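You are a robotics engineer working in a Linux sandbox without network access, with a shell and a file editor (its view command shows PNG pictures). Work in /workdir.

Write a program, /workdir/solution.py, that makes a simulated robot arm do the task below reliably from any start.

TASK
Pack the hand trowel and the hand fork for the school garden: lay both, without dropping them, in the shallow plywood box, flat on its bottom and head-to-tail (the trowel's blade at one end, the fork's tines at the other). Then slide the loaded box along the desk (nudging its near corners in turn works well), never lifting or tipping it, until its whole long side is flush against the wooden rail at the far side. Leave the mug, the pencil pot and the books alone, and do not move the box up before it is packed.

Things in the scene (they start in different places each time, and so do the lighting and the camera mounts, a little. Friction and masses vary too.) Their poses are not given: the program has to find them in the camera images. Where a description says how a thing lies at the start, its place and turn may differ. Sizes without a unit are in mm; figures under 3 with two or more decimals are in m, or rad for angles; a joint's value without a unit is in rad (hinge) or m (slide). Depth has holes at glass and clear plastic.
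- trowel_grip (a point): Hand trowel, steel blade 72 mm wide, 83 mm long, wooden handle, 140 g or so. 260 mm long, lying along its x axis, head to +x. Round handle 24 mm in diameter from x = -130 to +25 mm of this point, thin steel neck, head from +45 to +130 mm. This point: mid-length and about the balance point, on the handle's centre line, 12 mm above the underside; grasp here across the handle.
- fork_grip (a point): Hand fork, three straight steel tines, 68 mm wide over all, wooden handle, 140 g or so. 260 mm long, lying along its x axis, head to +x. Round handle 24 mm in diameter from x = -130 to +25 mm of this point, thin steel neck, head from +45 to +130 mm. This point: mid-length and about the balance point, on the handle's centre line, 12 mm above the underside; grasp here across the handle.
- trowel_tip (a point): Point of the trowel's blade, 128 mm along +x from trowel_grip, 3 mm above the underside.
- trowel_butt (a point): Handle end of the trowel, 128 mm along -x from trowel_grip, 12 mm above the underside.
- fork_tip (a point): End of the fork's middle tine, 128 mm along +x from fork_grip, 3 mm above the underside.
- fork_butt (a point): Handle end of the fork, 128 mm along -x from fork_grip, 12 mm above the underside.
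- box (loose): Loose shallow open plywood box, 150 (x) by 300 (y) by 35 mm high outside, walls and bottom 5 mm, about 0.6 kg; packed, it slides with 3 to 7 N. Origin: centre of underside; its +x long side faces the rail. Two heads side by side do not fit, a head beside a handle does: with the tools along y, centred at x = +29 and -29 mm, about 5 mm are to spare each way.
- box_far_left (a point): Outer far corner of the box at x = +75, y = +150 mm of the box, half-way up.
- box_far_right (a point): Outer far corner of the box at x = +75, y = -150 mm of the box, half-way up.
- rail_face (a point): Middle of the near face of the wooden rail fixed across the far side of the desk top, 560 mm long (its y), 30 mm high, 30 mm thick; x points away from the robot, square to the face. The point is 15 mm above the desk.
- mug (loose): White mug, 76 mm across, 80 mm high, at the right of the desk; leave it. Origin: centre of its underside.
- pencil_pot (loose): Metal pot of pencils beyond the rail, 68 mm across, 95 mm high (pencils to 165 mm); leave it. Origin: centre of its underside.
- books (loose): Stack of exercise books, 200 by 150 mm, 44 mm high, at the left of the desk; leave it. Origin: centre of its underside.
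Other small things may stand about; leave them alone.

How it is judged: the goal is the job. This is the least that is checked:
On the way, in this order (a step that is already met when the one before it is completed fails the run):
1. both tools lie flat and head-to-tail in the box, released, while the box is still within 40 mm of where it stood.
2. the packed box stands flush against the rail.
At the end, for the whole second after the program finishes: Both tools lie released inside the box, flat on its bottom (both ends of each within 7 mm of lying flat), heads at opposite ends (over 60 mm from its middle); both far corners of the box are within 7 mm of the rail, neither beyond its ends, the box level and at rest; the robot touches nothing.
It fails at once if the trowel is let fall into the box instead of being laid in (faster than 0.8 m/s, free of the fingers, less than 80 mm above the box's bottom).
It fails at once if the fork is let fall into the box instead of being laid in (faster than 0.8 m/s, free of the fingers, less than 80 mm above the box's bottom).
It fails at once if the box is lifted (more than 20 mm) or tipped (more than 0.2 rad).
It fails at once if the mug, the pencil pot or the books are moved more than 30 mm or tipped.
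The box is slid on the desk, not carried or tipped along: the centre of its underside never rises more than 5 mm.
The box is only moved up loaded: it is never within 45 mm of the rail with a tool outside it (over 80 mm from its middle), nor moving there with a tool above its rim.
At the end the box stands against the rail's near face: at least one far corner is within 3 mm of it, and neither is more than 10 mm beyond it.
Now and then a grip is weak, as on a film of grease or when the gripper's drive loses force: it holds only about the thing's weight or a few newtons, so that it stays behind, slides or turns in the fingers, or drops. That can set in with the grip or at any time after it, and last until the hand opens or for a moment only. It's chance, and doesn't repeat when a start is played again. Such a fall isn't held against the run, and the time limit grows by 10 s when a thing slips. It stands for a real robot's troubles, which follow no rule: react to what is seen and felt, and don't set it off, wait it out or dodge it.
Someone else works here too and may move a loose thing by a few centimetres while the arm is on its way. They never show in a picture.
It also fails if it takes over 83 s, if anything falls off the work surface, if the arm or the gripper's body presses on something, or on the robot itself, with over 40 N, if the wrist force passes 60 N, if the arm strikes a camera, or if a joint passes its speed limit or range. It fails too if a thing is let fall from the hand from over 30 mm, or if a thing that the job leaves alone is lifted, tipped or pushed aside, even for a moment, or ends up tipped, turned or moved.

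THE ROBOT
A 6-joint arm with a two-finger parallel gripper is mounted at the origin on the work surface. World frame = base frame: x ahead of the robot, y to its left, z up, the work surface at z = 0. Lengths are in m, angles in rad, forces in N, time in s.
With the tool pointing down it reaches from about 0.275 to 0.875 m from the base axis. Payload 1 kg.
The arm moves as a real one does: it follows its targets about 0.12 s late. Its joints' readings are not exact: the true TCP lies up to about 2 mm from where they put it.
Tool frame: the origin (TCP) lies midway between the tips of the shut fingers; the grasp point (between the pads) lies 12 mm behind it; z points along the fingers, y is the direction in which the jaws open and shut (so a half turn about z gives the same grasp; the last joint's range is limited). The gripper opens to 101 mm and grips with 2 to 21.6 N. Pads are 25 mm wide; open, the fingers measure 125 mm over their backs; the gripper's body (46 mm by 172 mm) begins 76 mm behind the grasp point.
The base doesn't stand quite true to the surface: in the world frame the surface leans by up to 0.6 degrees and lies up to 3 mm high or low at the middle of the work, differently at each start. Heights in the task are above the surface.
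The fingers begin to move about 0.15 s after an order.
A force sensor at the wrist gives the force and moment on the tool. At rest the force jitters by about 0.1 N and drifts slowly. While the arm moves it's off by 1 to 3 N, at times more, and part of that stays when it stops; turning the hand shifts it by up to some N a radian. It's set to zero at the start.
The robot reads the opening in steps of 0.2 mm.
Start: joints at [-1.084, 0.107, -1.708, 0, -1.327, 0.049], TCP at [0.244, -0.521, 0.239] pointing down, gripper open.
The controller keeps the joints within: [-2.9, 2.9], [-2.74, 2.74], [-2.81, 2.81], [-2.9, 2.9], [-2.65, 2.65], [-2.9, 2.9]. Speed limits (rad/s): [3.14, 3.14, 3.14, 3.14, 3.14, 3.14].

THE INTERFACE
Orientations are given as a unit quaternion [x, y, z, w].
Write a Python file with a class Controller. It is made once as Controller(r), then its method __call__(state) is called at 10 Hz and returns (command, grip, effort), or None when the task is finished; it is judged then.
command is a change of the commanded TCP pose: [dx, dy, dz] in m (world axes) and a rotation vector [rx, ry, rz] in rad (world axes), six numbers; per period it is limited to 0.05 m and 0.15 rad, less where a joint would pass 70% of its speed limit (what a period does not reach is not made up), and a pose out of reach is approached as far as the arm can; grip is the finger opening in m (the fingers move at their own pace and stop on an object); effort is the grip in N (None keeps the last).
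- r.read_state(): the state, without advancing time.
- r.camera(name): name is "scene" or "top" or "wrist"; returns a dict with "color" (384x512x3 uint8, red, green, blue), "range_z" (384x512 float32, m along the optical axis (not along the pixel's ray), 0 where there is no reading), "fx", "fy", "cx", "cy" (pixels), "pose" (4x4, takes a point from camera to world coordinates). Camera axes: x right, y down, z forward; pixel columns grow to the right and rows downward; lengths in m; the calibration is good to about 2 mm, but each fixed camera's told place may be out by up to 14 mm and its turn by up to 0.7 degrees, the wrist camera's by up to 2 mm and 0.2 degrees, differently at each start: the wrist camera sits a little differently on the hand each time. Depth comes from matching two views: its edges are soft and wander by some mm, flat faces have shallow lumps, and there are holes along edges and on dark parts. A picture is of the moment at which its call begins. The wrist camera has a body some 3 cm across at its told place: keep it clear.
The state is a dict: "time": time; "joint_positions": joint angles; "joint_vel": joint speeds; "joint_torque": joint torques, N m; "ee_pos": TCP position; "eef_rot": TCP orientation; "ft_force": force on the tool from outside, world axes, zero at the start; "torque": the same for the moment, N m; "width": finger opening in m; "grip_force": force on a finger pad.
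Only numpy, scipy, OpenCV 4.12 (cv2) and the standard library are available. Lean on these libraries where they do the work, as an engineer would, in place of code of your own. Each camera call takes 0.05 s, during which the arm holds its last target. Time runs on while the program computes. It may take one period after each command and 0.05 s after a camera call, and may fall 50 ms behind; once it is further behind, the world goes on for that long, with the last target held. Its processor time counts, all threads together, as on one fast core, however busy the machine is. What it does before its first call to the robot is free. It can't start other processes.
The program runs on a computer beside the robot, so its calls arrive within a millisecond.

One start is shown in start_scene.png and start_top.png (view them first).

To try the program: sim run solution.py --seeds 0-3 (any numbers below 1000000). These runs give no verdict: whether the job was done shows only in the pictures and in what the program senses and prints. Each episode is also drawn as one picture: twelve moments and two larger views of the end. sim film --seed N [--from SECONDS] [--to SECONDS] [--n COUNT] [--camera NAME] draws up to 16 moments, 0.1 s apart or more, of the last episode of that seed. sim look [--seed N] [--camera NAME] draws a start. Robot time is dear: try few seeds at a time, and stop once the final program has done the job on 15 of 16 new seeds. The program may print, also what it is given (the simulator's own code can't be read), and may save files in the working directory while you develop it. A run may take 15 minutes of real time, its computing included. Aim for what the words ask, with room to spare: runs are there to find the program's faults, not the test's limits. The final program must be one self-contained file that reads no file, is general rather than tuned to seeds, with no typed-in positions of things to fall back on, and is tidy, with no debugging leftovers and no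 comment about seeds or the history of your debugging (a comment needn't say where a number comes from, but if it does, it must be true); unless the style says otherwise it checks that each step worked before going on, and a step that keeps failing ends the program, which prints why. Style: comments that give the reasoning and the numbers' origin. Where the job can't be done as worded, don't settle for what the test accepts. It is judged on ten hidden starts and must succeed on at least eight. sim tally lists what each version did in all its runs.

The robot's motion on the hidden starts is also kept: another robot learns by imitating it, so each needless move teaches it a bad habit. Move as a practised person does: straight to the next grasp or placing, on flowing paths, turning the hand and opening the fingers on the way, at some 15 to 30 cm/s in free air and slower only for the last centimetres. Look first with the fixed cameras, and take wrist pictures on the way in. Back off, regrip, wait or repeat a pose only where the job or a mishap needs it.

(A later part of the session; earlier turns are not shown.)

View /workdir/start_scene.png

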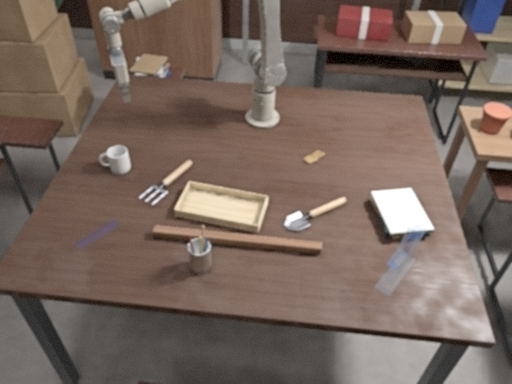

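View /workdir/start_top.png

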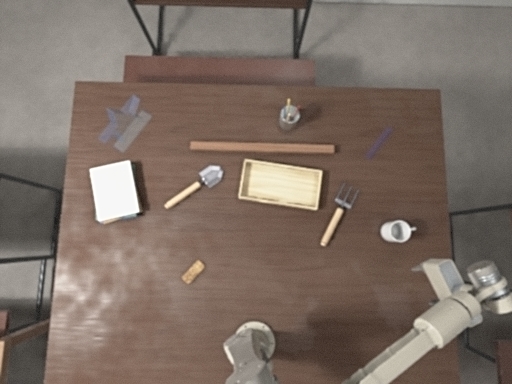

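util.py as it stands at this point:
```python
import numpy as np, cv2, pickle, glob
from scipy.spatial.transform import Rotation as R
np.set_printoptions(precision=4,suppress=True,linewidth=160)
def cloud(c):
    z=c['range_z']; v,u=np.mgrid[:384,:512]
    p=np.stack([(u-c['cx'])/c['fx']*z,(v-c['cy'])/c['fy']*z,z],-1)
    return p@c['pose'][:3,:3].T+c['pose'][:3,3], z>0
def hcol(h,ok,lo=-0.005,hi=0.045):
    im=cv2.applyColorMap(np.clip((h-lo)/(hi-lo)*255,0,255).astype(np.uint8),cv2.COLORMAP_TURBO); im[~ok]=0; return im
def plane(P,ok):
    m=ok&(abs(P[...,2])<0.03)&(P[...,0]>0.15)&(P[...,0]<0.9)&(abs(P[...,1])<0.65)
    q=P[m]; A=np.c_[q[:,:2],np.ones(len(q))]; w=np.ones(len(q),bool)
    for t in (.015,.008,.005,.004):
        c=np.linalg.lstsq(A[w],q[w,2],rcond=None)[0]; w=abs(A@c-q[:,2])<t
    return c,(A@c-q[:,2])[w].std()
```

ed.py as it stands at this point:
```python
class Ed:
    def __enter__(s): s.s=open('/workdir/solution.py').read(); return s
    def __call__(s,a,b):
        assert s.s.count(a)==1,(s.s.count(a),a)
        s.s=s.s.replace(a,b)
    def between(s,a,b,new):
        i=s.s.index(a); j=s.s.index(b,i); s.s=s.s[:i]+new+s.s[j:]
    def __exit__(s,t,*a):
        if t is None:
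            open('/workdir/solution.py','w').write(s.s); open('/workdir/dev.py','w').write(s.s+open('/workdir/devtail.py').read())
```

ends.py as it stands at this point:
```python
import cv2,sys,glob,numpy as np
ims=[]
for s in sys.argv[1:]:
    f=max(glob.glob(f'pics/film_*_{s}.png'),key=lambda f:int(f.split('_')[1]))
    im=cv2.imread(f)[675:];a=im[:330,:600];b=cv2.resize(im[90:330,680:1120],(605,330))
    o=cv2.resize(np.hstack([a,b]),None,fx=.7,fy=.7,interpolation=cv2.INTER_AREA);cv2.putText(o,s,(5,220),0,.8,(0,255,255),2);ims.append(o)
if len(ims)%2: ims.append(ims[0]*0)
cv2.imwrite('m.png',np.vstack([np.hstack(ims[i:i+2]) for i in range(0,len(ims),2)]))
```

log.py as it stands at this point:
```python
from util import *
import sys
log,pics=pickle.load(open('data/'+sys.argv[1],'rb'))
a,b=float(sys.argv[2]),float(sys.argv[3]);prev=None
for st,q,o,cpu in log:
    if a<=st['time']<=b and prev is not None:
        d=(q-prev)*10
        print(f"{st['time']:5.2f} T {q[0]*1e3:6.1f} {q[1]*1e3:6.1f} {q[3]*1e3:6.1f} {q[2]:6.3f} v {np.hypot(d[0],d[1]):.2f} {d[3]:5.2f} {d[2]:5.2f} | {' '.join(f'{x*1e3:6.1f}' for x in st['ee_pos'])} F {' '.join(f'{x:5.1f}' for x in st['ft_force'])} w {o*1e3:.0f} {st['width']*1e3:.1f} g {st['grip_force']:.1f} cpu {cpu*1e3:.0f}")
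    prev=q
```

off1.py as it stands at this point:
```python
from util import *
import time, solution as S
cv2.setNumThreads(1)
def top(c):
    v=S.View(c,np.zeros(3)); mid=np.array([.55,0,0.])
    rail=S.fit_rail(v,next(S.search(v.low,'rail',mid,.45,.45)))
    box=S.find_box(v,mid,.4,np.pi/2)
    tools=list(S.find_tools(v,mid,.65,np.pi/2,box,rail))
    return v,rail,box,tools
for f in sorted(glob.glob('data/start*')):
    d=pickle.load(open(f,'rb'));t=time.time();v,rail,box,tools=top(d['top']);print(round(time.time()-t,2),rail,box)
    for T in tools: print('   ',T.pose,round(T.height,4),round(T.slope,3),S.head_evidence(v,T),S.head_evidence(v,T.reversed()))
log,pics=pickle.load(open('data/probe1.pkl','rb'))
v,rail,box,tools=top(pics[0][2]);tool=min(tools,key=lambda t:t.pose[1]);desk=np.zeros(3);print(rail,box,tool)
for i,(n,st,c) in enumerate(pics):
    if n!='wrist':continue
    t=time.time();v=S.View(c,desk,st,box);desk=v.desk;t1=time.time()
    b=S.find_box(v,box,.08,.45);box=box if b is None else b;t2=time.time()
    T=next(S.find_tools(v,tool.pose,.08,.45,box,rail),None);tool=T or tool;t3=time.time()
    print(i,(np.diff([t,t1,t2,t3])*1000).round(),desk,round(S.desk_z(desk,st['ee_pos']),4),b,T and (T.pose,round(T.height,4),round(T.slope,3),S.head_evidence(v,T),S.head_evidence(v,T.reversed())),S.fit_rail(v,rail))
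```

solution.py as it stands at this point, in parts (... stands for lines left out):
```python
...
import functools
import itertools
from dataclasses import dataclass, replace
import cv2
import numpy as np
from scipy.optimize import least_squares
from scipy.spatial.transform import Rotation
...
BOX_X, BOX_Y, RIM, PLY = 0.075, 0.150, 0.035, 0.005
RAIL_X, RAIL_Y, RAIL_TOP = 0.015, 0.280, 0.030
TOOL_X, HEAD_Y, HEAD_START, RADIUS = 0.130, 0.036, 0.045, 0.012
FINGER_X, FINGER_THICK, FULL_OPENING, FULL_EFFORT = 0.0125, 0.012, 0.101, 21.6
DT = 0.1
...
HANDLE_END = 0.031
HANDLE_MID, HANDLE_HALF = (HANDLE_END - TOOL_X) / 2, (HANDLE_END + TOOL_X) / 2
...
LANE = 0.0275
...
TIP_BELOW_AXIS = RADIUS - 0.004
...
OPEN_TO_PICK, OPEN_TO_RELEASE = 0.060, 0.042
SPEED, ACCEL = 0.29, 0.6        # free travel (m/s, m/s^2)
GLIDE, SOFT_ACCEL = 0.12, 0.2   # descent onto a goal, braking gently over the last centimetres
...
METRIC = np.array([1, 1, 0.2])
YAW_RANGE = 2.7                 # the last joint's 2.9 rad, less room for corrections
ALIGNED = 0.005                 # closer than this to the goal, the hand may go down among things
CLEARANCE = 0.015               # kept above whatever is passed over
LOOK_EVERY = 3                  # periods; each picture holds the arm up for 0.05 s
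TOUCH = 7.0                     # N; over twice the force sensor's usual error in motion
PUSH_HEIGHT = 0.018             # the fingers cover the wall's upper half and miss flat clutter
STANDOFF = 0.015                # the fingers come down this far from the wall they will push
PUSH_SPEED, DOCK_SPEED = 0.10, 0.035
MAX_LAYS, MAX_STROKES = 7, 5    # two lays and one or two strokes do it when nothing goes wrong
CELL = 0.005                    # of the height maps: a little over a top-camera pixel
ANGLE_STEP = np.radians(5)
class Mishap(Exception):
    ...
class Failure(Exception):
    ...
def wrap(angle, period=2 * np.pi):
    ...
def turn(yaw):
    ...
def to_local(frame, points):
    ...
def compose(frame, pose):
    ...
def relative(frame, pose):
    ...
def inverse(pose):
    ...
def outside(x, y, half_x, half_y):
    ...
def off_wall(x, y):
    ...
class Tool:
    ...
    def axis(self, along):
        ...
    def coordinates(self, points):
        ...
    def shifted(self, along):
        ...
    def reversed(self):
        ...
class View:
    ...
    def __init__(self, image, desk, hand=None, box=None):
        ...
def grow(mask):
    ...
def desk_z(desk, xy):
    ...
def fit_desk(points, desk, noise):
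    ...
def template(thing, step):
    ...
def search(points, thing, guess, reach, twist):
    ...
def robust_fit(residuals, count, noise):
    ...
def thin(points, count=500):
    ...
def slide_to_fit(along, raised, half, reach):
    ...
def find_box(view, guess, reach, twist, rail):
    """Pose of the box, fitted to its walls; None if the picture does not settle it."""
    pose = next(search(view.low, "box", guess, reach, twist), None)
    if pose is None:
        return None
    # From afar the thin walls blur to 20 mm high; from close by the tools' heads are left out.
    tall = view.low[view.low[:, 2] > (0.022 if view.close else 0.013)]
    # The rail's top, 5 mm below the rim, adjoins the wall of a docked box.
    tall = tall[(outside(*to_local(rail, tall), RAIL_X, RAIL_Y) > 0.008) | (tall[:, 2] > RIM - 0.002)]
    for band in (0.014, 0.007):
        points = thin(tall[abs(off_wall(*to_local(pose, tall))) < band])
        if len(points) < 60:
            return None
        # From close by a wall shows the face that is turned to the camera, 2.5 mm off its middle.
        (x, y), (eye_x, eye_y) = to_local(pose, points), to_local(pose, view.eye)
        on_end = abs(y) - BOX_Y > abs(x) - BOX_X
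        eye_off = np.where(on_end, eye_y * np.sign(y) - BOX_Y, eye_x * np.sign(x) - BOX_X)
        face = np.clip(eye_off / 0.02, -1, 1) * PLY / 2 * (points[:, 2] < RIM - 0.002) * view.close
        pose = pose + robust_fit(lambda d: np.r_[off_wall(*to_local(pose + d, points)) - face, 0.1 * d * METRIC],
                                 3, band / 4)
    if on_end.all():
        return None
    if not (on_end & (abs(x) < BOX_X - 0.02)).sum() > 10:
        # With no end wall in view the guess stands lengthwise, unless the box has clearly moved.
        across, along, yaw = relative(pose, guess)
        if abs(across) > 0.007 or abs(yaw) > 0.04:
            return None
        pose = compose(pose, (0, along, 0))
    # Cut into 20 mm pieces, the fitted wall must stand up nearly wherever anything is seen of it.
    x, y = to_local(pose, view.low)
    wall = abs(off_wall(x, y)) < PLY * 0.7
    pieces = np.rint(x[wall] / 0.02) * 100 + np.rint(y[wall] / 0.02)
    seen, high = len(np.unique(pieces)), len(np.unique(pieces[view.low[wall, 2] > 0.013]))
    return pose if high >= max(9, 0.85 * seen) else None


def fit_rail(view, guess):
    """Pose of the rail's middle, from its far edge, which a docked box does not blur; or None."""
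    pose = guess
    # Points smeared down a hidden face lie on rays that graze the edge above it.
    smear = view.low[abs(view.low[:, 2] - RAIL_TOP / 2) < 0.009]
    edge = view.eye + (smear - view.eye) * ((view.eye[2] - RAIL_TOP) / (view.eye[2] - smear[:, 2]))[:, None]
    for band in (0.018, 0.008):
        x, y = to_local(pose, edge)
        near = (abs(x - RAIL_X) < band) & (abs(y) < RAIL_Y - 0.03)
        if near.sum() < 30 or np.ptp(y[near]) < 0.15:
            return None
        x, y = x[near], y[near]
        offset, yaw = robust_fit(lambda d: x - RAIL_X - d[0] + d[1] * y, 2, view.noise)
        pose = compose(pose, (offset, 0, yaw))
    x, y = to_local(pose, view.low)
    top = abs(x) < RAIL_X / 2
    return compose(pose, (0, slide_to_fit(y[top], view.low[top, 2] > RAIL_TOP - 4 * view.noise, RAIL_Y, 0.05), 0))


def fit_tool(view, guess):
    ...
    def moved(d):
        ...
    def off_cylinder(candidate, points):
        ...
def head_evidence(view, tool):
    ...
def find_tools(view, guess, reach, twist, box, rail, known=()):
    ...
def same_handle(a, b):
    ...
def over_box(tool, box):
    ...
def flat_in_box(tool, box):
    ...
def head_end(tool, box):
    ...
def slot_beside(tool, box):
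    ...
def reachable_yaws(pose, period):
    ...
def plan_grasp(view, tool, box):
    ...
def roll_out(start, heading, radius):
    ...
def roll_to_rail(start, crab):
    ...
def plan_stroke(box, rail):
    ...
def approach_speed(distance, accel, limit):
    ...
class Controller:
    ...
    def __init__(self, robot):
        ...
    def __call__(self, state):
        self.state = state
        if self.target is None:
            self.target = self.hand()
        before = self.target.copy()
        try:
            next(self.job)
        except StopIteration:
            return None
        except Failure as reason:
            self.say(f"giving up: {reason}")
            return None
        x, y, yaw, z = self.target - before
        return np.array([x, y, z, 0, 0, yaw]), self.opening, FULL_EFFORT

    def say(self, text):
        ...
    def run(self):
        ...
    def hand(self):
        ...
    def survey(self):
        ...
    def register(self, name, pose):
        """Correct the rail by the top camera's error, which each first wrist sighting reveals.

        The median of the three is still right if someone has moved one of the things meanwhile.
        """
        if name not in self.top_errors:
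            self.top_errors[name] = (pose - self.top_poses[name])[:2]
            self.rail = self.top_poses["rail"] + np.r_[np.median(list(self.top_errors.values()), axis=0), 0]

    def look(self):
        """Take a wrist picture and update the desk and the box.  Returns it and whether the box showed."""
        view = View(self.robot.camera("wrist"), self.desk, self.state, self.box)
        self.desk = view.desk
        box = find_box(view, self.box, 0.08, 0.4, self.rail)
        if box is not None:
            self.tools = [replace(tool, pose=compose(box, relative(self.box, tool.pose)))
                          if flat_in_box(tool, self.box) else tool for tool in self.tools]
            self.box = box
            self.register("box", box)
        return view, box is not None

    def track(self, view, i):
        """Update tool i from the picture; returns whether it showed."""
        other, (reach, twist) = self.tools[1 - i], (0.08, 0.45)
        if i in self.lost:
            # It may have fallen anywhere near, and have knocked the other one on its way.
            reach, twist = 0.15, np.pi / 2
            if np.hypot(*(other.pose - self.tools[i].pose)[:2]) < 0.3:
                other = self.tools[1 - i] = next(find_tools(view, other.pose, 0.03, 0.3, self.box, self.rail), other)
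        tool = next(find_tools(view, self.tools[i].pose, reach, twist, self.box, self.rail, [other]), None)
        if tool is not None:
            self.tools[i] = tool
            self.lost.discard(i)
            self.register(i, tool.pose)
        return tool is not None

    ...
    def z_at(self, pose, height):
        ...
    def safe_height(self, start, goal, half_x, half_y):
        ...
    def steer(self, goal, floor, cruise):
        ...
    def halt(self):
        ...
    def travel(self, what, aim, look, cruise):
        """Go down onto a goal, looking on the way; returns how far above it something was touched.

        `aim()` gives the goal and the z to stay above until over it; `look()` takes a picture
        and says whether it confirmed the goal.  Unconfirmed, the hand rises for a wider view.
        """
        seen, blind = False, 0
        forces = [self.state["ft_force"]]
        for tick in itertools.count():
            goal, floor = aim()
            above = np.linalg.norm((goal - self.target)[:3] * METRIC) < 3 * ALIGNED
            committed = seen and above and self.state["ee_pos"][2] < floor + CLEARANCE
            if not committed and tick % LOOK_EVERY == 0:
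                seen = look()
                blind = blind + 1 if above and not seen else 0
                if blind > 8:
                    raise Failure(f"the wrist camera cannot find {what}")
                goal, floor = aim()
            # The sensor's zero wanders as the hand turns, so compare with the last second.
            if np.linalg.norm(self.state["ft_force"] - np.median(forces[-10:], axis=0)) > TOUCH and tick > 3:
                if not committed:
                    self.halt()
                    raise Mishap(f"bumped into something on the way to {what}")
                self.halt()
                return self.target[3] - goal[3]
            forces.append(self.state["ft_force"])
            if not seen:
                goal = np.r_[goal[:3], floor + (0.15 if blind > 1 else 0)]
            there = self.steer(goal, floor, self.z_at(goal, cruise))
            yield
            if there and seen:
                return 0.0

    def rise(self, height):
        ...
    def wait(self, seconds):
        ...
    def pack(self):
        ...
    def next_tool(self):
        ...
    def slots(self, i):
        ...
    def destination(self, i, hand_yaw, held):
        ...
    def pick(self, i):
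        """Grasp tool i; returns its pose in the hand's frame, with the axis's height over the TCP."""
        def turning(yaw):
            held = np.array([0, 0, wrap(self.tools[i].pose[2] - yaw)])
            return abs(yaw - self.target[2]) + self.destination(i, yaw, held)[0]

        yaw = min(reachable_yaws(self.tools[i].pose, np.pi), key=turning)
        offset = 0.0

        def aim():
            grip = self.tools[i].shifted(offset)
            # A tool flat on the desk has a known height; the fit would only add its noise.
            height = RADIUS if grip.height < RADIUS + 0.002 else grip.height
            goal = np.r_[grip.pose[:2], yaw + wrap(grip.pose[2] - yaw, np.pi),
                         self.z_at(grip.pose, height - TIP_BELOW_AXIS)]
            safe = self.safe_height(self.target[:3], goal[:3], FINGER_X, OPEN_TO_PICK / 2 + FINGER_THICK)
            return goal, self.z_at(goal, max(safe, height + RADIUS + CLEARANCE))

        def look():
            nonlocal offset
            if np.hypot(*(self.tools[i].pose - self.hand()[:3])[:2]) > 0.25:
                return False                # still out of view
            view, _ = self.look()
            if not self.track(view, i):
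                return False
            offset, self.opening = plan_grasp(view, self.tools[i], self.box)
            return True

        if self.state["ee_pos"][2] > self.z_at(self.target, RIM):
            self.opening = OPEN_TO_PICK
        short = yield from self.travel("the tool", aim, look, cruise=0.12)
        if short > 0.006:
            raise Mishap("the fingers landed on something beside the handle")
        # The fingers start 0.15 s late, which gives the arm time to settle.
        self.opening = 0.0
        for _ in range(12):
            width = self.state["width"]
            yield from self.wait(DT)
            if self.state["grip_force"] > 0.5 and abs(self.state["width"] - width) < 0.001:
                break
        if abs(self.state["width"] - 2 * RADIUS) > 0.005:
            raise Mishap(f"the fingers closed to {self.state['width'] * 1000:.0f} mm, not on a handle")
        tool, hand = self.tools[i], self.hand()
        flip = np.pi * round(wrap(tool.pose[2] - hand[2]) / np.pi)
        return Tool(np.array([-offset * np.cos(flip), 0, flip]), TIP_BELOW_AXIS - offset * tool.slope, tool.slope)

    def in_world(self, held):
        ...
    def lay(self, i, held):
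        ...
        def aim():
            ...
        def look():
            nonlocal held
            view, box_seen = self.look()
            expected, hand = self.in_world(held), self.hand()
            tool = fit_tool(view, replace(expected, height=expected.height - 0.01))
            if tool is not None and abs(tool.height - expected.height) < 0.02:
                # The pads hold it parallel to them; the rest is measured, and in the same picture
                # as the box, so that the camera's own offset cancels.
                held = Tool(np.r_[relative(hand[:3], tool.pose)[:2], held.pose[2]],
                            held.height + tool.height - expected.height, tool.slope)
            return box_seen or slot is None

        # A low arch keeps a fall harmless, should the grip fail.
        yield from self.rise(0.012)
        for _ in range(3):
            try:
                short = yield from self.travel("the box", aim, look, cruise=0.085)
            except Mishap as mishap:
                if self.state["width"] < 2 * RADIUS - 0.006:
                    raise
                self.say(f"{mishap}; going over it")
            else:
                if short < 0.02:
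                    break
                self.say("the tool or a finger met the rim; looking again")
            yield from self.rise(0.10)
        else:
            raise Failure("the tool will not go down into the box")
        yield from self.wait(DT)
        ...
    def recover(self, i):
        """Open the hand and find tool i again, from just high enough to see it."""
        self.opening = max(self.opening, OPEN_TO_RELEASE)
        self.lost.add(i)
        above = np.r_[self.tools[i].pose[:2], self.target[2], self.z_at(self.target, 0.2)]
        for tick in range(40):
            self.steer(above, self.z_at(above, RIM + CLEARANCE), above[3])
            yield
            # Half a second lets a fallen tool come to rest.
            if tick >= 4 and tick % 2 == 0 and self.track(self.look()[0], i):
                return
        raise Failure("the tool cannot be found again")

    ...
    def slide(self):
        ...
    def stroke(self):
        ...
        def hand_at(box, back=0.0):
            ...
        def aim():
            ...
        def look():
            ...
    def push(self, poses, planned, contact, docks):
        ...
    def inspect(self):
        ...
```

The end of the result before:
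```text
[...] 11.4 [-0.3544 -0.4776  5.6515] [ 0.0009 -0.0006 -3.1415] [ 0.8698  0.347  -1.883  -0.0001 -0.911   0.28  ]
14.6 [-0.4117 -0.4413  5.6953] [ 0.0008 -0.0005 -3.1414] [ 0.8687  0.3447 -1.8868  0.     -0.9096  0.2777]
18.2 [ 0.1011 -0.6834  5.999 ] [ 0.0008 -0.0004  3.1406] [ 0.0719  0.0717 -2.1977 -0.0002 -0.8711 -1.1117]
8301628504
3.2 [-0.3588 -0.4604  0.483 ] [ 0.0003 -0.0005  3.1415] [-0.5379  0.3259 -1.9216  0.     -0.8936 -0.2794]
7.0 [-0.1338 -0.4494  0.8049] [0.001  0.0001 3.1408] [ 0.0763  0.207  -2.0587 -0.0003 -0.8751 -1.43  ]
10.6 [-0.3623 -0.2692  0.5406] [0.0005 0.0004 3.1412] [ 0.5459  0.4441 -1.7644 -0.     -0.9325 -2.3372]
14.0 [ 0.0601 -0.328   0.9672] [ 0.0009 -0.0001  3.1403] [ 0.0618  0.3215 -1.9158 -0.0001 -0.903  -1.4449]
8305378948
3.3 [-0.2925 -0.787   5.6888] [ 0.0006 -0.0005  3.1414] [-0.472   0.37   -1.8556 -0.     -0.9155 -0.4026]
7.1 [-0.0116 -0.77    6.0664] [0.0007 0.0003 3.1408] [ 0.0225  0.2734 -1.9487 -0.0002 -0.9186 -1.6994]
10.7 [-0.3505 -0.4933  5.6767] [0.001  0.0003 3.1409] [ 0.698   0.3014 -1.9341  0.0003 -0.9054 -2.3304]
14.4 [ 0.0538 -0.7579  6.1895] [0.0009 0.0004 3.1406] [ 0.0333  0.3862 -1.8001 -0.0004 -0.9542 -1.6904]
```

```bash
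cd /workdir; cat > pv.py <<'E'
from util import *
import solution as S, sys, itertools
log,pics=pickle.load(open('data/'+sys.argv[1],'rb'));a,b=float(sys.argv[2]),float(sys.argv[3]);ims=[]
for p in pics:
    t=p['state']['time']
    if p['name']!='wrist' or not a<=t<=b: continue
    v=S.View(p['im'],p['desk'],p['state'],p['box'])
    f=S.find_box(v,p['box'],.08,.4,p['rail']);s=next(S.search(v.low,'box',p['box'],.08,.4),None)
    print(round(t,2),p['box'],'search',s,'fit',f)
    P,ok=cloud(p['im']);h=P[...,2]-P[...,:2]@v.desk[:2]-v.desk[2]
    im=np.hstack([p['im']['color'][...,::-1],hcol(h,ok,hi=.07)]).copy();cv2.putText(im,f'{t:.2f} {f is not None}',(5,375),0,.9,(0,255,255),2);ims.append(cv2.resize(im,None,fx=.55,fy=.55))
while len(ims)%3: ims.append(ims[0]*0)
cv2.imwrite('m.png',np.vstack([np.hstack(ims[i:i+3]) for i in range(0,len(ims),3)]))
E
python3 pv.py run_8306133963.pkl 3.8 7.3; python3 -c "
from util import *
for f in sorted(glob.glob('data/start*')): s=pickle.load(open(f,'rb'))['state'];print(s['ee_pos'],s['joint_positions'],R.from_quat(s['eef_rot']).as_euler('ZYX'))"
```

View /workdir/m.png

```text
3.85 [ 0.4559  0.0839 -0.1423] search None fit None
4.2 [ 0.4559  0.0839 -0.1423] search None fit None
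4.55 [ 0.4559  0.0839 -0.1423] search [ 0.4609  0.0939 -0.1745] fit None
4.9 [ 0.4559  0.0839 -0.1423] search [ 0.4609  0.0939 -0.1745] fit None
5.25 [ 0.4559  0.0839 -0.1423] search [ 0.4609  0.0889 -0.1745] fit None
5.6 [ 0.4559  0.0839 -0.1423] search [ 0.4609  0.0889 -0.1745] fit [ 0.4601  0.0913 -0.1568]
7.25 [ 0.4601  0.0913 -0.1568] search [ 0.4601  0.0863 -0.1745] fit [ 0.4603  0.0913 -0.1599]
7.25 [ 0.4603  0.0913 -0.1599] search [ 0.4603  0.0863 -0.1745] fit [ 0.4601  0.0913 -0.1589]
[ 0.2444 -0.5202  0.2383] [-1.084   0.1068 -1.7078  0.0027 -1.3275  0.049 ] [-1.1336  0.0007 -3.139 ]
[ 0.2443 -0.5204  0.2383] [-1.0842  0.1069 -1.7078  0.0026 -1.3271  0.049 ] [-1.1338  0.0002 -3.1391]
[ 0.2443 -0.5202  0.2383] [-1.084   0.1069 -1.7078  0.0027 -1.3277  0.049 ] [-1.1337  0.0008 -3.139 ]
[ 0.2442 -0.5203  0.233 ] [-1.0842  0.1162 -1.7075  0.0025 -1.3271  0.049 ] [-1.1338  0.0094 -3.1397]
[ 0.2442 -0.5201  0.2331] [-1.084   0.1162 -1.7075  0.0026 -1.3277  0.049 ] [-1.1336  0.0099 -3.1396]
[ 0.2415 -0.515   0.231 ] [-1.0841  0.1065 -1.7219  0.0025 -1.3268  0.049 ] [-1.1338  0.0137 -3.1398]
```

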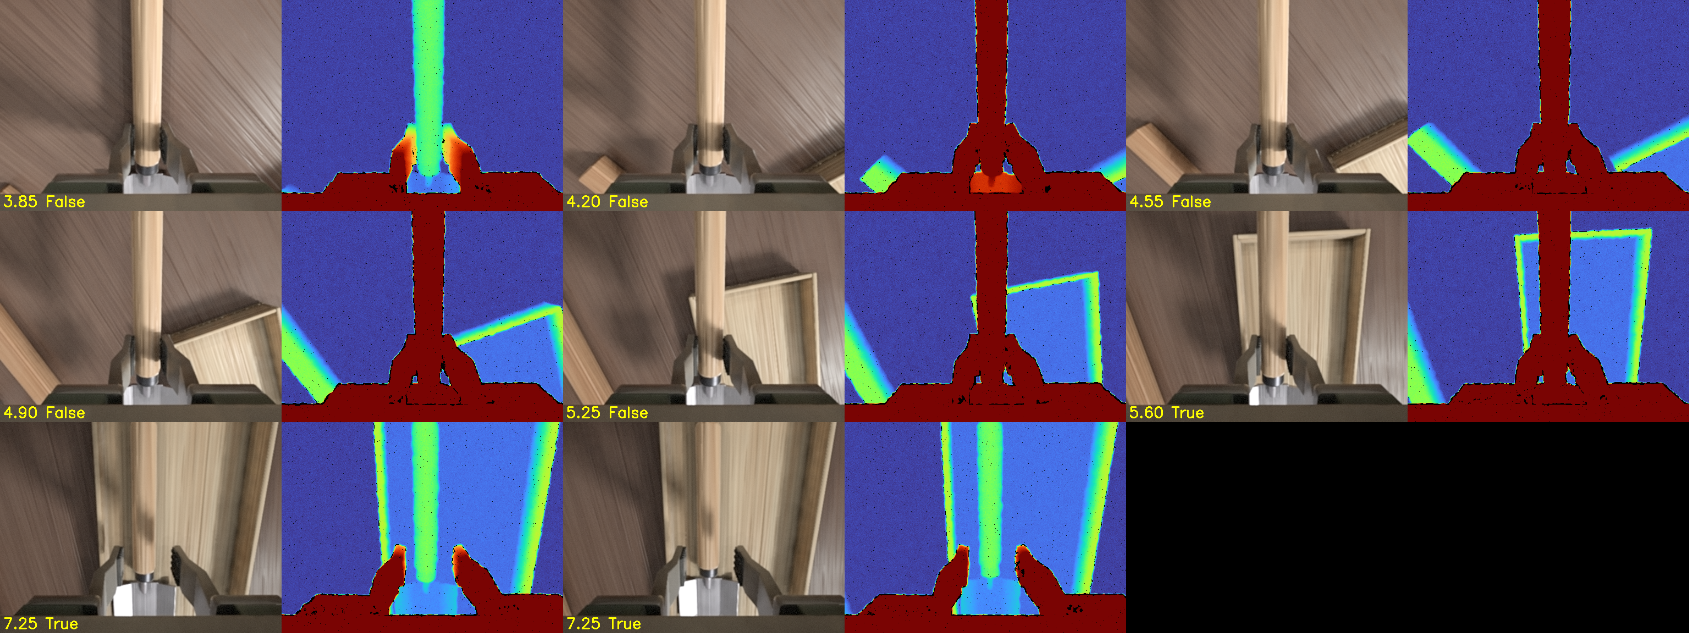

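```bash
cd /workdir; python3 - <<'E'
from ed import Ed
with Ed() as rep:
    rep.between("    # Cut into 20 mm pieces","def fit_rail",'''    # Cut into 20 mm pieces, the fitted wall must stand up, with hardly any ground seen in its place.
    x, y = to_local(pose, view.low)
    off, up = abs(off_wall(x, y)), view.low[:, 2] > 0.013
    piece = np.rint(x / 0.02) * 100 + np.rint(y / 0.02)
    standing = np.unique(piece[up & (off < PLY)])
    missing = np.setdiff1d(piece[~up & (off < 0.001)], standing)
    return pose if len(standing) >= 9 and len(missing) <= 0.15 * len(standing) else None


''')
    rep("DT = 0.1\n","DT = 0.1\n# Commands add up from the arm's start pose, which its first reading can miss by 10 mm.\nSTART_TCP = (0.244, -0.521, 0.239)\n")
    rep("            self.target = self.hand()\n        before","            self.target = np.insert(START_TCP, 2, self.hand()[2])\n        before")
    rep('''            self.register("box", box)
''','')
    rep('''            self.register(i, tool.pose)
''','')
    rep("which each first wrist sighting reveals","which each thing shows before it is first touched")
    rep('''        # The fingers start 0.15 s late''','''        self.register(i, self.tools[i].pose)
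        # The fingers start 0.15 s late''')
    rep('''        yield from self.wait(DT)
        self.opening = OPEN_TO_RELEASE''','''        self.register("box", self.box)
        yield from self.wait(DT)
        self.opening = OPEN_TO_RELEASE''')
    rep('''            committed = seen and above and self.state["ee_pos"][2] < floor + CLEARANCE
            if not committed and tick % LOOK_EVERY == 0:
                seen = look()
''','''            over_floor = self.state["ee_pos"][2] - floor
            committed = seen and above and over_floor < CLEARANCE       # too late to stop short
            if tick % LOOK_EVERY == 0 and not (committed and over_floor < 0):
                seen = look() or committed
''')
    rep('''                if not committed:
                    self.halt()
                    raise Mishap(f"bumped into something on the way to {what}")
                self.halt()
''','''                self.halt()
                if not committed:
                    raise Mishap(f"bumped into something on the way to {what}")
''')
    rep.between("        above = np.r_[self.tools[i].pose[:2], self.target[2], self.z_at(self.target, 0.2)]","        raise Failure(\"the tool cannot",'''        above = np.r_[self.tools[i].pose[:2], self.target[2]]
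        for tick in range(40):
            # Half a second lets a fallen tool come to rest; only if it does not show, go higher.
            z = self.z_at(above, 0.08 if tick < 7 else 0.2)
            self.steer(np.r_[above, z], self.z_at(above, RIM + CLEARANCE), z)
            yield
            if tick >= 4 and tick % 2 == 0 and self.track(self.look()[0], i):
                return
''')
E
python3 pv.py run_8306133963.pkl 3.8 7.3;  sim run dev.py --seeds 8-13
```

```text
3.85 [ 0.4559  0.0839 -0.1423] search None fit None
4.2 [ 0.4559  0.0839 -0.1423] search None fit None
4.55 [ 0.4559  0.0839 -0.1423] search [ 0.4609  0.0939 -0.1745] fit [ 0.462   0.091  -0.1546]
4.9 [ 0.4559  0.0839 -0.1423] search [ 0.4609  0.0939 -0.1745] fit [ 0.461   0.0911 -0.1542]
5.25 [ 0.4559  0.0839 -0.1423] search [ 0.4609  0.0889 -0.1745] fit [ 0.4607  0.0909 -0.157 ]
5.6 [ 0.4559  0.0839 -0.1423] search [ 0.4609  0.0889 -0.1745] fit [ 0.4601  0.0913 -0.1568]
7.25 [ 0.4601  0.0913 -0.1568] search [ 0.4601  0.0863 -0.1745] fit [ 0.4603  0.0913 -0.1599]
7.25 [ 0.4603  0.0913 -0.1599] search [ 0.4603  0.0863 -0.1745] fit [ 0.4601  0.0913 -0.1589]
seed 8: ran (24.39 s, 0.24 s of it while the program computed)
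  peaks (forces smoothed over 0.04 s; joint_speed as a share of its limit): {'wrist_N': 18.05, 'joint_speed': 0.43}; upsets: ['trowel was moved 16 mm at 1.7 s']
  printed:
      4.2 s  the tool slipped out of the fingers; trying again
     16.6 s  both tools lie flat and head-to-tail in the box
     23.0 s  far corners -1.5 and -0.5 mm from the rail, 38 mm within its ends
     23.0 s  done
    run_8446706721.pkl
    tools in box [([-0.0269, 0.0035, -1.5679], 0.0165, 0.001), ([0.0279, 0.0013, 1.57], 0.0168, 0.0)] {1: [0.005, 0.022], 'box': [-0.002, 0.008], 0: [0.001, 0.005]}
seed 9: ran (22.65 s, 0.15 s of it while the program computed)
  peaks (forces smoothed over 0.04 s; joint_speed as a share of its limit): {'wrist_N': 16.84, 'joint_speed': 0.47}; upsets: ['trowel was moved 22 mm at 1.2 s']
  printed:
     14.2 s  both tools lie flat and head-to-tail in the box
     21.2 s  far corners -1.0 and -1.4 mm from the rail, 32 mm within its ends
     21.2 s  done
    run_8439253071.pkl
    tools in box [([0.0278, -0.0011, 1.5753], 0.0167, 0.002), ([-0.027, 0.0007, -1.5664], 0.0167, 0.001)] {1: [-0.033, -0.011], 'box': [-0.017, -0.007], 0: [-0.017, -0.009]}
seed 10: ran (21.18 s, 0.23 s of it while the program computed)
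  peaks (forces smoothed over 0.04 s; joint_speed as a share of its limit): {'wrist_N': 16.62, 'joint_speed': 0.41}
  printed:
     14.0 s  both tools lie flat and head-to-tail in the box
     19.8 s  far corners -0.8 and -0.8 mm from the rail, 32 mm within its ends
     19.8 s  done
    run_8427578331.pkl
    tools in box [([0.0285, 0.0002, -1.5702], 0.0167, 0.001), ([-0.0267, -0.0038, 1.5672], 0.0165, -0.0)] {1: [0.0, -0.004], 'box': [0.003, 0.002], 0: [-0.003, 0.004]}
seed 11: ran (21.41 s, 0.16 s of it while the program computed)
  peaks (forces smoothed over 0.04 s; joint_speed as a share of its limit): {'wrist_N': 15.91, 'joint_speed': 0.45}
  printed:
     14.7 s  both tools lie flat and head-to-tail in the box
     20.0 s  far corners 0.7 and -0.8 mm from the rail, 38 mm within its ends
     20.0 s  done
    run_8436567825.pkl
    tools in box [([-0.0275, 0.0005, -1.5716], 0.0165, 0.002), ([0.0286, -0.0001, 1.57], 0.0162, -0.002)] {1: [0.007, 0.0], 'box': [0.016, -0.001], 0: [0.016, 0.001]}
seed 12: ran (22.27 s, 0.12 s of it while the program computed)
  peaks (forces smoothed over 0.04 s; joint_speed as a share of its limit): {'wrist_N': 17.72, 'joint_speed': 0.47}
  printed:
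     15.3 s  both tools lie flat and head-to-tail in the box
     20.9 s  far corners -0.9 and -1.1 mm from the rail, 107 mm within its ends
     20.9 s  done
    run_8453257712.pkl
    tools in box [([0.0281, 0.0018, -1.5745], 0.0167, 0.002), ([-0.0269, -0.0006, 1.5768], 0.0167, 0.0)] {0: [0.004, -0.009], 'box': [-0.002, -0.008], 1: [-0.005, -0.007]}
seed 13: ran (21.43 s, 0.08 s of it while the program computed)
  peaks (forces smoothed over 0.04 s; joint_speed as a share of its limit): {'wrist_N': 19.48, 'joint_speed': 0.45}; upsets: ['trowel was moved 32 mm at 7.8 s']
  printed:
     14.4 s  both tools lie flat and head-to-tail in the box
     20.0 s  far corners -0.4 and -1.3 mm from the rail, 106 mm within its ends
     20.0 s  done
    run_8465343926.pkl
    tools in box [([0.0284, -0.0007, 1.5791], 0.0169, 0.001), ([-0.0269, 0.0021, -1.5663], 0.0167, 0.001)] {1: [-0.021, -0.011], 'box': [-0.014, -0.008], 0: [-0.032, -0.032]}
seed 8 drawn, picture: /workdir/pics/film_18_8.png
seed 9 drawn, picture: /workdir/pics/film_18_9.png
seed 10 drawn, picture: /workdir/pics/film_18_10.png
seed 11 drawn, picture: /workdir/pics/film_18_11.png
seed 12 drawn, picture: /workdir/pics/film_18_12.png
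seed 13 drawn, picture: /workdir/pics/film_18_13.png
6 run
```

```bash
cd /workdir; python3 ends.py 8 9 10 11 12 13; python3 log.py run_8446706721.pkl 1 8
```

View /workdir/m.png

```text
 1.09 T  382.0 -391.9  154.8 -0.580 v 0.25 -0.10  0.73 |  343.2 -428.0  175.5 F   0.2   1.0   0.3 w 60 60.1 g 0.0 cpu 0
 1.19 T  399.5 -374.2  145.6 -0.506 v 0.25 -0.09  0.74 |  361.6 -411.1  166.3 F   2.5   0.7  -0.0 w 60 60.1 g 0.0 cpu 67
 1.34 T  417.0 -356.6  136.4 -0.431 v 0.25 -0.09  0.74 |  382.2 -389.8  154.1 F   1.8   0.2   0.2 w 60 60.1 g 0.0 cpu 0
 1.44 T  434.6 -338.9  127.3 -0.357 v 0.25 -0.09  0.74 |  398.2 -377.0  148.1 F  -0.1  -1.9   0.0 w 60 60.1 g 0.0 cpu 0
 1.54 T  452.2 -321.2  118.1 -0.284 v 0.25 -0.09  0.74 |  414.5 -359.5  138.4 F   0.7   0.6  -0.0 w 60 60.1 g 0.0 cpu 73
 1.69 T  469.9 -303.5  108.9 -0.210 v 0.25 -0.09  0.74 |  434.4 -337.3  126.7 F  -0.8   0.3   0.1 w 60 60.1 g 0.0 cpu 1
 1.79 T  487.6 -285.9   99.8 -0.136 v 0.25 -0.09  0.74 |  450.2 -324.1  120.0 F   3.0   0.2   0.6 w 60 60.1 g 0.0 cpu 0
 1.89 T  505.4 -266.9   98.1 -0.072 v 0.26 -0.02  0.64 |  465.9 -306.2  109.5 F   1.1   0.4  -0.2 w 60 60.1 g 0.0 cpu 77
 2.04 T  521.0 -250.3   88.9 -0.017 v 0.23 -0.09  0.56 |  485.5 -283.9   98.4 F   0.5   0.1  -1.1 w 60 60.1 g 0.0 cpu 1
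 2.14 T  532.9 -237.7   78.9  0.026 v 0.17 -0.10  0.43 |  501.9 -270.2   96.8 F   2.5  -0.1  -0.5 w 60 60.1 g 0.0 cpu 1
 2.24 T  540.6 -228.8   68.5  0.053 v 0.12 -0.10  0.27 |  518.7 -254.3   91.0 F   4.2   1.2   0.4 w 60 60.1 g 0.0 cpu 47
 2.39 T  544.8 -224.0   58.0  0.067 v 0.06 -0.11  0.14 |  530.4 -236.5   76.6 F   1.9   1.2  -0.9 w 60 60.1 g 0.0 cpu 0
 2.49 T  545.1 -223.7   46.0  0.068 v 0.00 -0.12  0.01 |  540.2 -231.5   70.3 F   3.8  -0.6   0.3 w 60 60.1 g 0.0 cpu 0
 2.59 T  544.1 -223.5   34.3  0.066 v 0.01 -0.12 -0.02 |  543.8 -225.3   59.3 F   2.3   0.4  -0.3 w 60 60.1 g 0.0 cpu 45
 2.74 T  544.1 -223.5   24.6  0.066 v 0.00 -0.10  0.00 |  543.9 -223.8   44.5 F   0.2   0.4  -0.9 w 60 60.1 g 0.0 cpu 0
 2.84 T  544.1 -223.5   16.9  0.066 v 0.00 -0.08  0.00 |  546.1 -224.7   37.1 F   3.2  -1.1   0.2 w 60 60.1 g 0.0 cpu 0
 2.94 T  544.1 -223.5   11.2  0.066 v 0.00 -0.06  0.00 |  543.9 -223.7   25.8 F   2.6  -0.3  -0.9 w 60 60.1 g 0.0 cpu 0
 3.04 T  544.1 -223.5    7.4  0.066 v 0.00 -0.04  0.00 |  543.0 -223.5   17.0 F   0.9  -0.5   0.1 w 60 60.1 g 0.0 cpu 0
 3.14 T  544.1 -223.5    5.9  0.066 v 0.00 -0.02  0.00 |  543.9 -223.6   11.7 F   1.9   0.5   0.2 w 60 60.1 g 0.0 cpu 0
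 3.24 T  544.1 -223.5    5.9  0.066 v 0.00  0.00  0.00 |  543.8 -223.5    7.8 F   2.3   0.3  -0.5 w 0 60.1 g 0.0 cpu 0
 3.34 T  544.1 -223.5    5.9  0.066 v 0.00  0.00  0.00 |  543.7 -223.3    5.8 F   2.4   0.1  -0.2 w 0 60.1 g 0.0 cpu 0
 3.44 T  544.1 -223.5    5.9  0.066 v 0.00  0.00  0.00 |  544.1 -223.4    5.7 F   2.0   0.3   0.0 w 0 57.0 g 0.0 cpu 0
 3.54 T  544.1 -223.5    5.9  0.066 v 0.00  0.00  0.00 |  544.2 -223.4    5.8 F   2.0   0.2  -0.2 w 0 44.4 g 0.0 cpu 0
 3.64 T  544.1 -223.5    5.9  0.066 v 0.00  0.00  0.00 |  544.0 -223.3    5.6 F   1.9   0.2  -0.1 w 0 30.4 g 0.0 cpu 0
 3.74 T  544.1 -223.5    5.9  0.066 v 0.00  0.00  0.00 |  544.2 -223.4    5.7 F   2.2  -0.1   0.1 w 0 23.5 g 21.6 cpu 0
 3.84 T  544.1 -223.5   13.4  0.066 v 0.00  0.08  0.00 |  544.2 -223.4    5.7 F   2.2   0.2   0.2 w 0 23.5 g 21.6 cpu 0
 3.94 T  544.1 -223.5   28.0  0.066 v 0.00  0.15  0.00 |  544.1 -223.3    5.8 F   3.1  -0.3  -1.0 w 0 23.8 g 4.5 cpu 0
 4.04 T  544.1 -223.5   48.3  0.066 v 0.00  0.20  0.00 |  541.0 -222.3    9.9 F   1.6   1.4  -1.0 w 0 23.8 g 4.2 cpu 36
 4.19 T  548.3 -223.1   61.1  0.066 v 0.04  0.13  0.00 |  546.3 -223.9   30.2 F   3.6  -0.5   0.3 w 42 3.5 g 0.0 cpu 0
 4.29 T  548.3 -223.1   69.2  0.066 v 0.00  0.08  0.00 |  540.7 -222.0   42.4 F   0.3   0.2  -1.3 w 42 0.4 g 0.0 cpu 0
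 4.39 T  548.3 -223.1   75.4  0.066 v 0.00  0.06  0.00 |  548.6 -223.4   59.1 F   2.6   1.1   0.8 w 42 3.5 g 0.0 cpu 0
 4.49 T  548.3 -223.1   79.5  0.066 v 0.00  0.04  0.00 |  549.7 -223.4   69.1 F   2.2  -0.6   0.6 w 42 16.1 g 0.0 cpu 0
 4.59 T  548.3 -223.1   81.7  0.066 v 0.00  0.02  0.00 |  547.3 -222.5   73.1 F   1.7   0.7   0.6 w 42 29.9 g 0.0 cpu 0
 4.69 T  543.5 -221.1   76.4  0.064 v 0.05 -0.05 -0.02 |  547.7 -222.7   77.7 F   2.3   0.3   0.3 w 60 40.3 g 0.0 cpu 103
 4.89 T  543.5 -221.1   63.5  0.064 v 0.00 -0.13  0.00 |  548.0 -222.9   80.7 F   2.4   0.1   0.2 w 60 42.0 g 0.0 cpu 0
 4.99 T  543.5 -221.1   51.5  0.064 v 0.00 -0.12  0.00 |  545.8 -221.9   77.7 F   1.1   0.1   0.8 w 60 45.1 g 0.0 cpu 0
 5.09 T  543.5 -221.1   39.5  0.062 v 0.00 -0.12 -0.02 |  545.0 -221.5   66.5 F   1.3   0.2   0.3 w 60 56.5 g 0.0 cpu 46
 5.24 T  543.5 -221.1   28.9  0.062 v 0.00 -0.11  0.00 |  541.0 -220.1   48.7 F   1.3   0.8  -0.6 w 60 59.8 g 0.0 cpu 0
 5.34 T  543.5 -221.1   20.2  0.062 v 0.00 -0.09  0.00 |  545.2 -221.6   42.0 F   2.1  -0.1   0.5 w 60 60.1 g 0.0 cpu 0
 5.44 T  543.5 -221.1   13.6  0.062 v 0.00 -0.07  0.00 |  543.4 -221.0   30.2 F   2.2  -0.2  -0.6 w 60 60.1 g 0.0 cpu 0
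 5.54 T  543.5 -221.1    8.9  0.062 v 0.00 -0.05  0.00 |  542.2 -220.5   20.1 F   1.2  -0.0  -1.0 w 60 60.1 g 0.0 cpu 1
 5.64 T  543.5 -221.1    6.3  0.062 v 0.00 -0.03  0.00 |  543.2 -220.9   14.1 F   1.8  -0.1  -0.1 w 60 60.1 g 0.0 cpu 0
 5.74 T  543.5 -221.1    6.3  0.062 v 0.00  0.00  0.00 |  543.2 -220.9    9.3 F   1.6   0.1  -0.0 w 0 60.1 g 0.0 cpu 0
 5.84 T  543.5 -221.1    6.3  0.062 v 0.00  0.00  0.00 |  543.1 -220.9    6.4 F   2.1   0.3  -0.3 w 0 60.1 g 0.0 cpu 0
 5.94 T  543.5 -221.1    6.3  0.062 v 0.00  0.00  0.00 |  543.2 -220.9    6.0 F   1.9   0.2   0.2 w 0 57.0 g 0.0 cpu 0
 6.04 T  543.5 -221.1    6.3  0.062 v 0.00  0.00  0.00 |  543.7 -221.1    6.3 F   1.9  -0.1   0.2 w 0 44.4 g 0.0 cpu 0
 6.14 T  543.5 -221.1    6.3  0.062 v 0.00  0.00  0.00 |  543.3 -220.9    5.9 F   2.0   0.0  -0.0 w 0 30.4 g 0.0 cpu 0
 6.24 T  543.5 -221.1    6.3  0.062 v 0.00  0.00  0.00 |  543.5 -221.0    6.0 F   1.9  -0.3  -0.0 w 0 23.5 g 21.6 cpu 0
 6.34 T  543.5 -221.1   13.8  0.062 v 0.00  0.08  0.00 |  543.5 -220.9    6.0 F   2.2   0.3  -0.1 w 0 23.5 g 21.6 cpu 0
 6.44 T  543.5 -221.1   28.3  0.062 v 0.00  0.15  0.00 |  543.3 -220.9    6.1 F   2.8  -0.3  -1.6 w 0 23.5 g 21.6 cpu 0
 6.54 T  543.5 -221.1   48.6  0.062 v 0.00  0.20  0.00 |  539.3 -219.5    9.4 F   1.4   0.0  -3.2 w 0 23.5 g 21.6 cpu 37
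 6.69 T  542.7 -216.4   67.3  0.091 v 0.05  0.19  0.29 |  543.8 -221.0   28.7 F   4.2   0.2  -2.7 w 0 23.5 g 21.6 cpu 1
 6.79 T  541.2 -206.9   79.9  0.149 v 0.10  0.13  0.58 |  540.1 -219.7   43.6 F   0.3   0.6  -1.9 w 0 23.5 g 21.6 cpu 0
 6.89 T  538.9 -192.7   86.5  0.235 v 0.14  0.07  0.86 |  542.3 -216.8   63.4 F   1.6  -0.8  -0.0 w 0 23.5 g 21.6 cpu 35
 7.04 T  535.9 -174.4   86.8  0.347 v 0.19  0.00  1.12 |  544.3 -207.0   82.5 F   3.7   0.1  -0.6 w 0 23.5 g 21.6 cpu 0
 7.14 T  532.9 -156.1   86.8  0.458 v 0.19  0.00  1.12 |  538.7 -194.8   85.6 F   1.6   0.6  -0.6 w 0 23.5 g 21.6 cpu 1
 7.24 T  529.9 -137.8   86.8  0.569 v 0.19  0.00  1.11 |  537.4 -177.5   87.9 F   2.4  -0.5  -1.9 w 0 23.5 g 21.6 cpu 58
 7.39 T  526.9 -119.4   86.8  0.681 v 0.19  0.00  1.11 |  533.1 -155.0   87.6 F   1.7  -0.0  -2.9 w 0 23.5 g 21.6 cpu 0
 7.49 T  523.9 -101.0   86.8  0.792 v 0.19  0.00  1.11 |  530.4 -140.5   87.9 F   1.8   1.5   1.4 w 0 23.5 g 21.6 cpu 0
 7.59 T  520.7  -83.1   86.8  0.904 v 0.18  0.00  1.13 |  527.9 -122.3   88.0 F   3.1   0.3  -0.2 w 0 23.5 g 21.6 cpu 52
 7.74 T  517.5  -65.1   86.8  1.017 v 0.18  0.00  1.13 |  524.3 -100.0   88.0 F   3.5   1.0  -0.9 w 0 23.5 g 21.6 cpu 0
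 7.84 T  514.8  -50.2   86.8  1.111 v 0.15  0.00  0.94 |  521.6  -85.5   88.3 F   1.5   2.8  -1.0 w 0 23.5 g 21.6 cpu 0
 7.94 T  512.8  -38.9   79.3  1.181 v 0.11 -0.08  0.70 |  518.5  -68.1   88.3 F   2.2   0.1  -2.4 w 0 23.5 g 21.6 cpu 64
```

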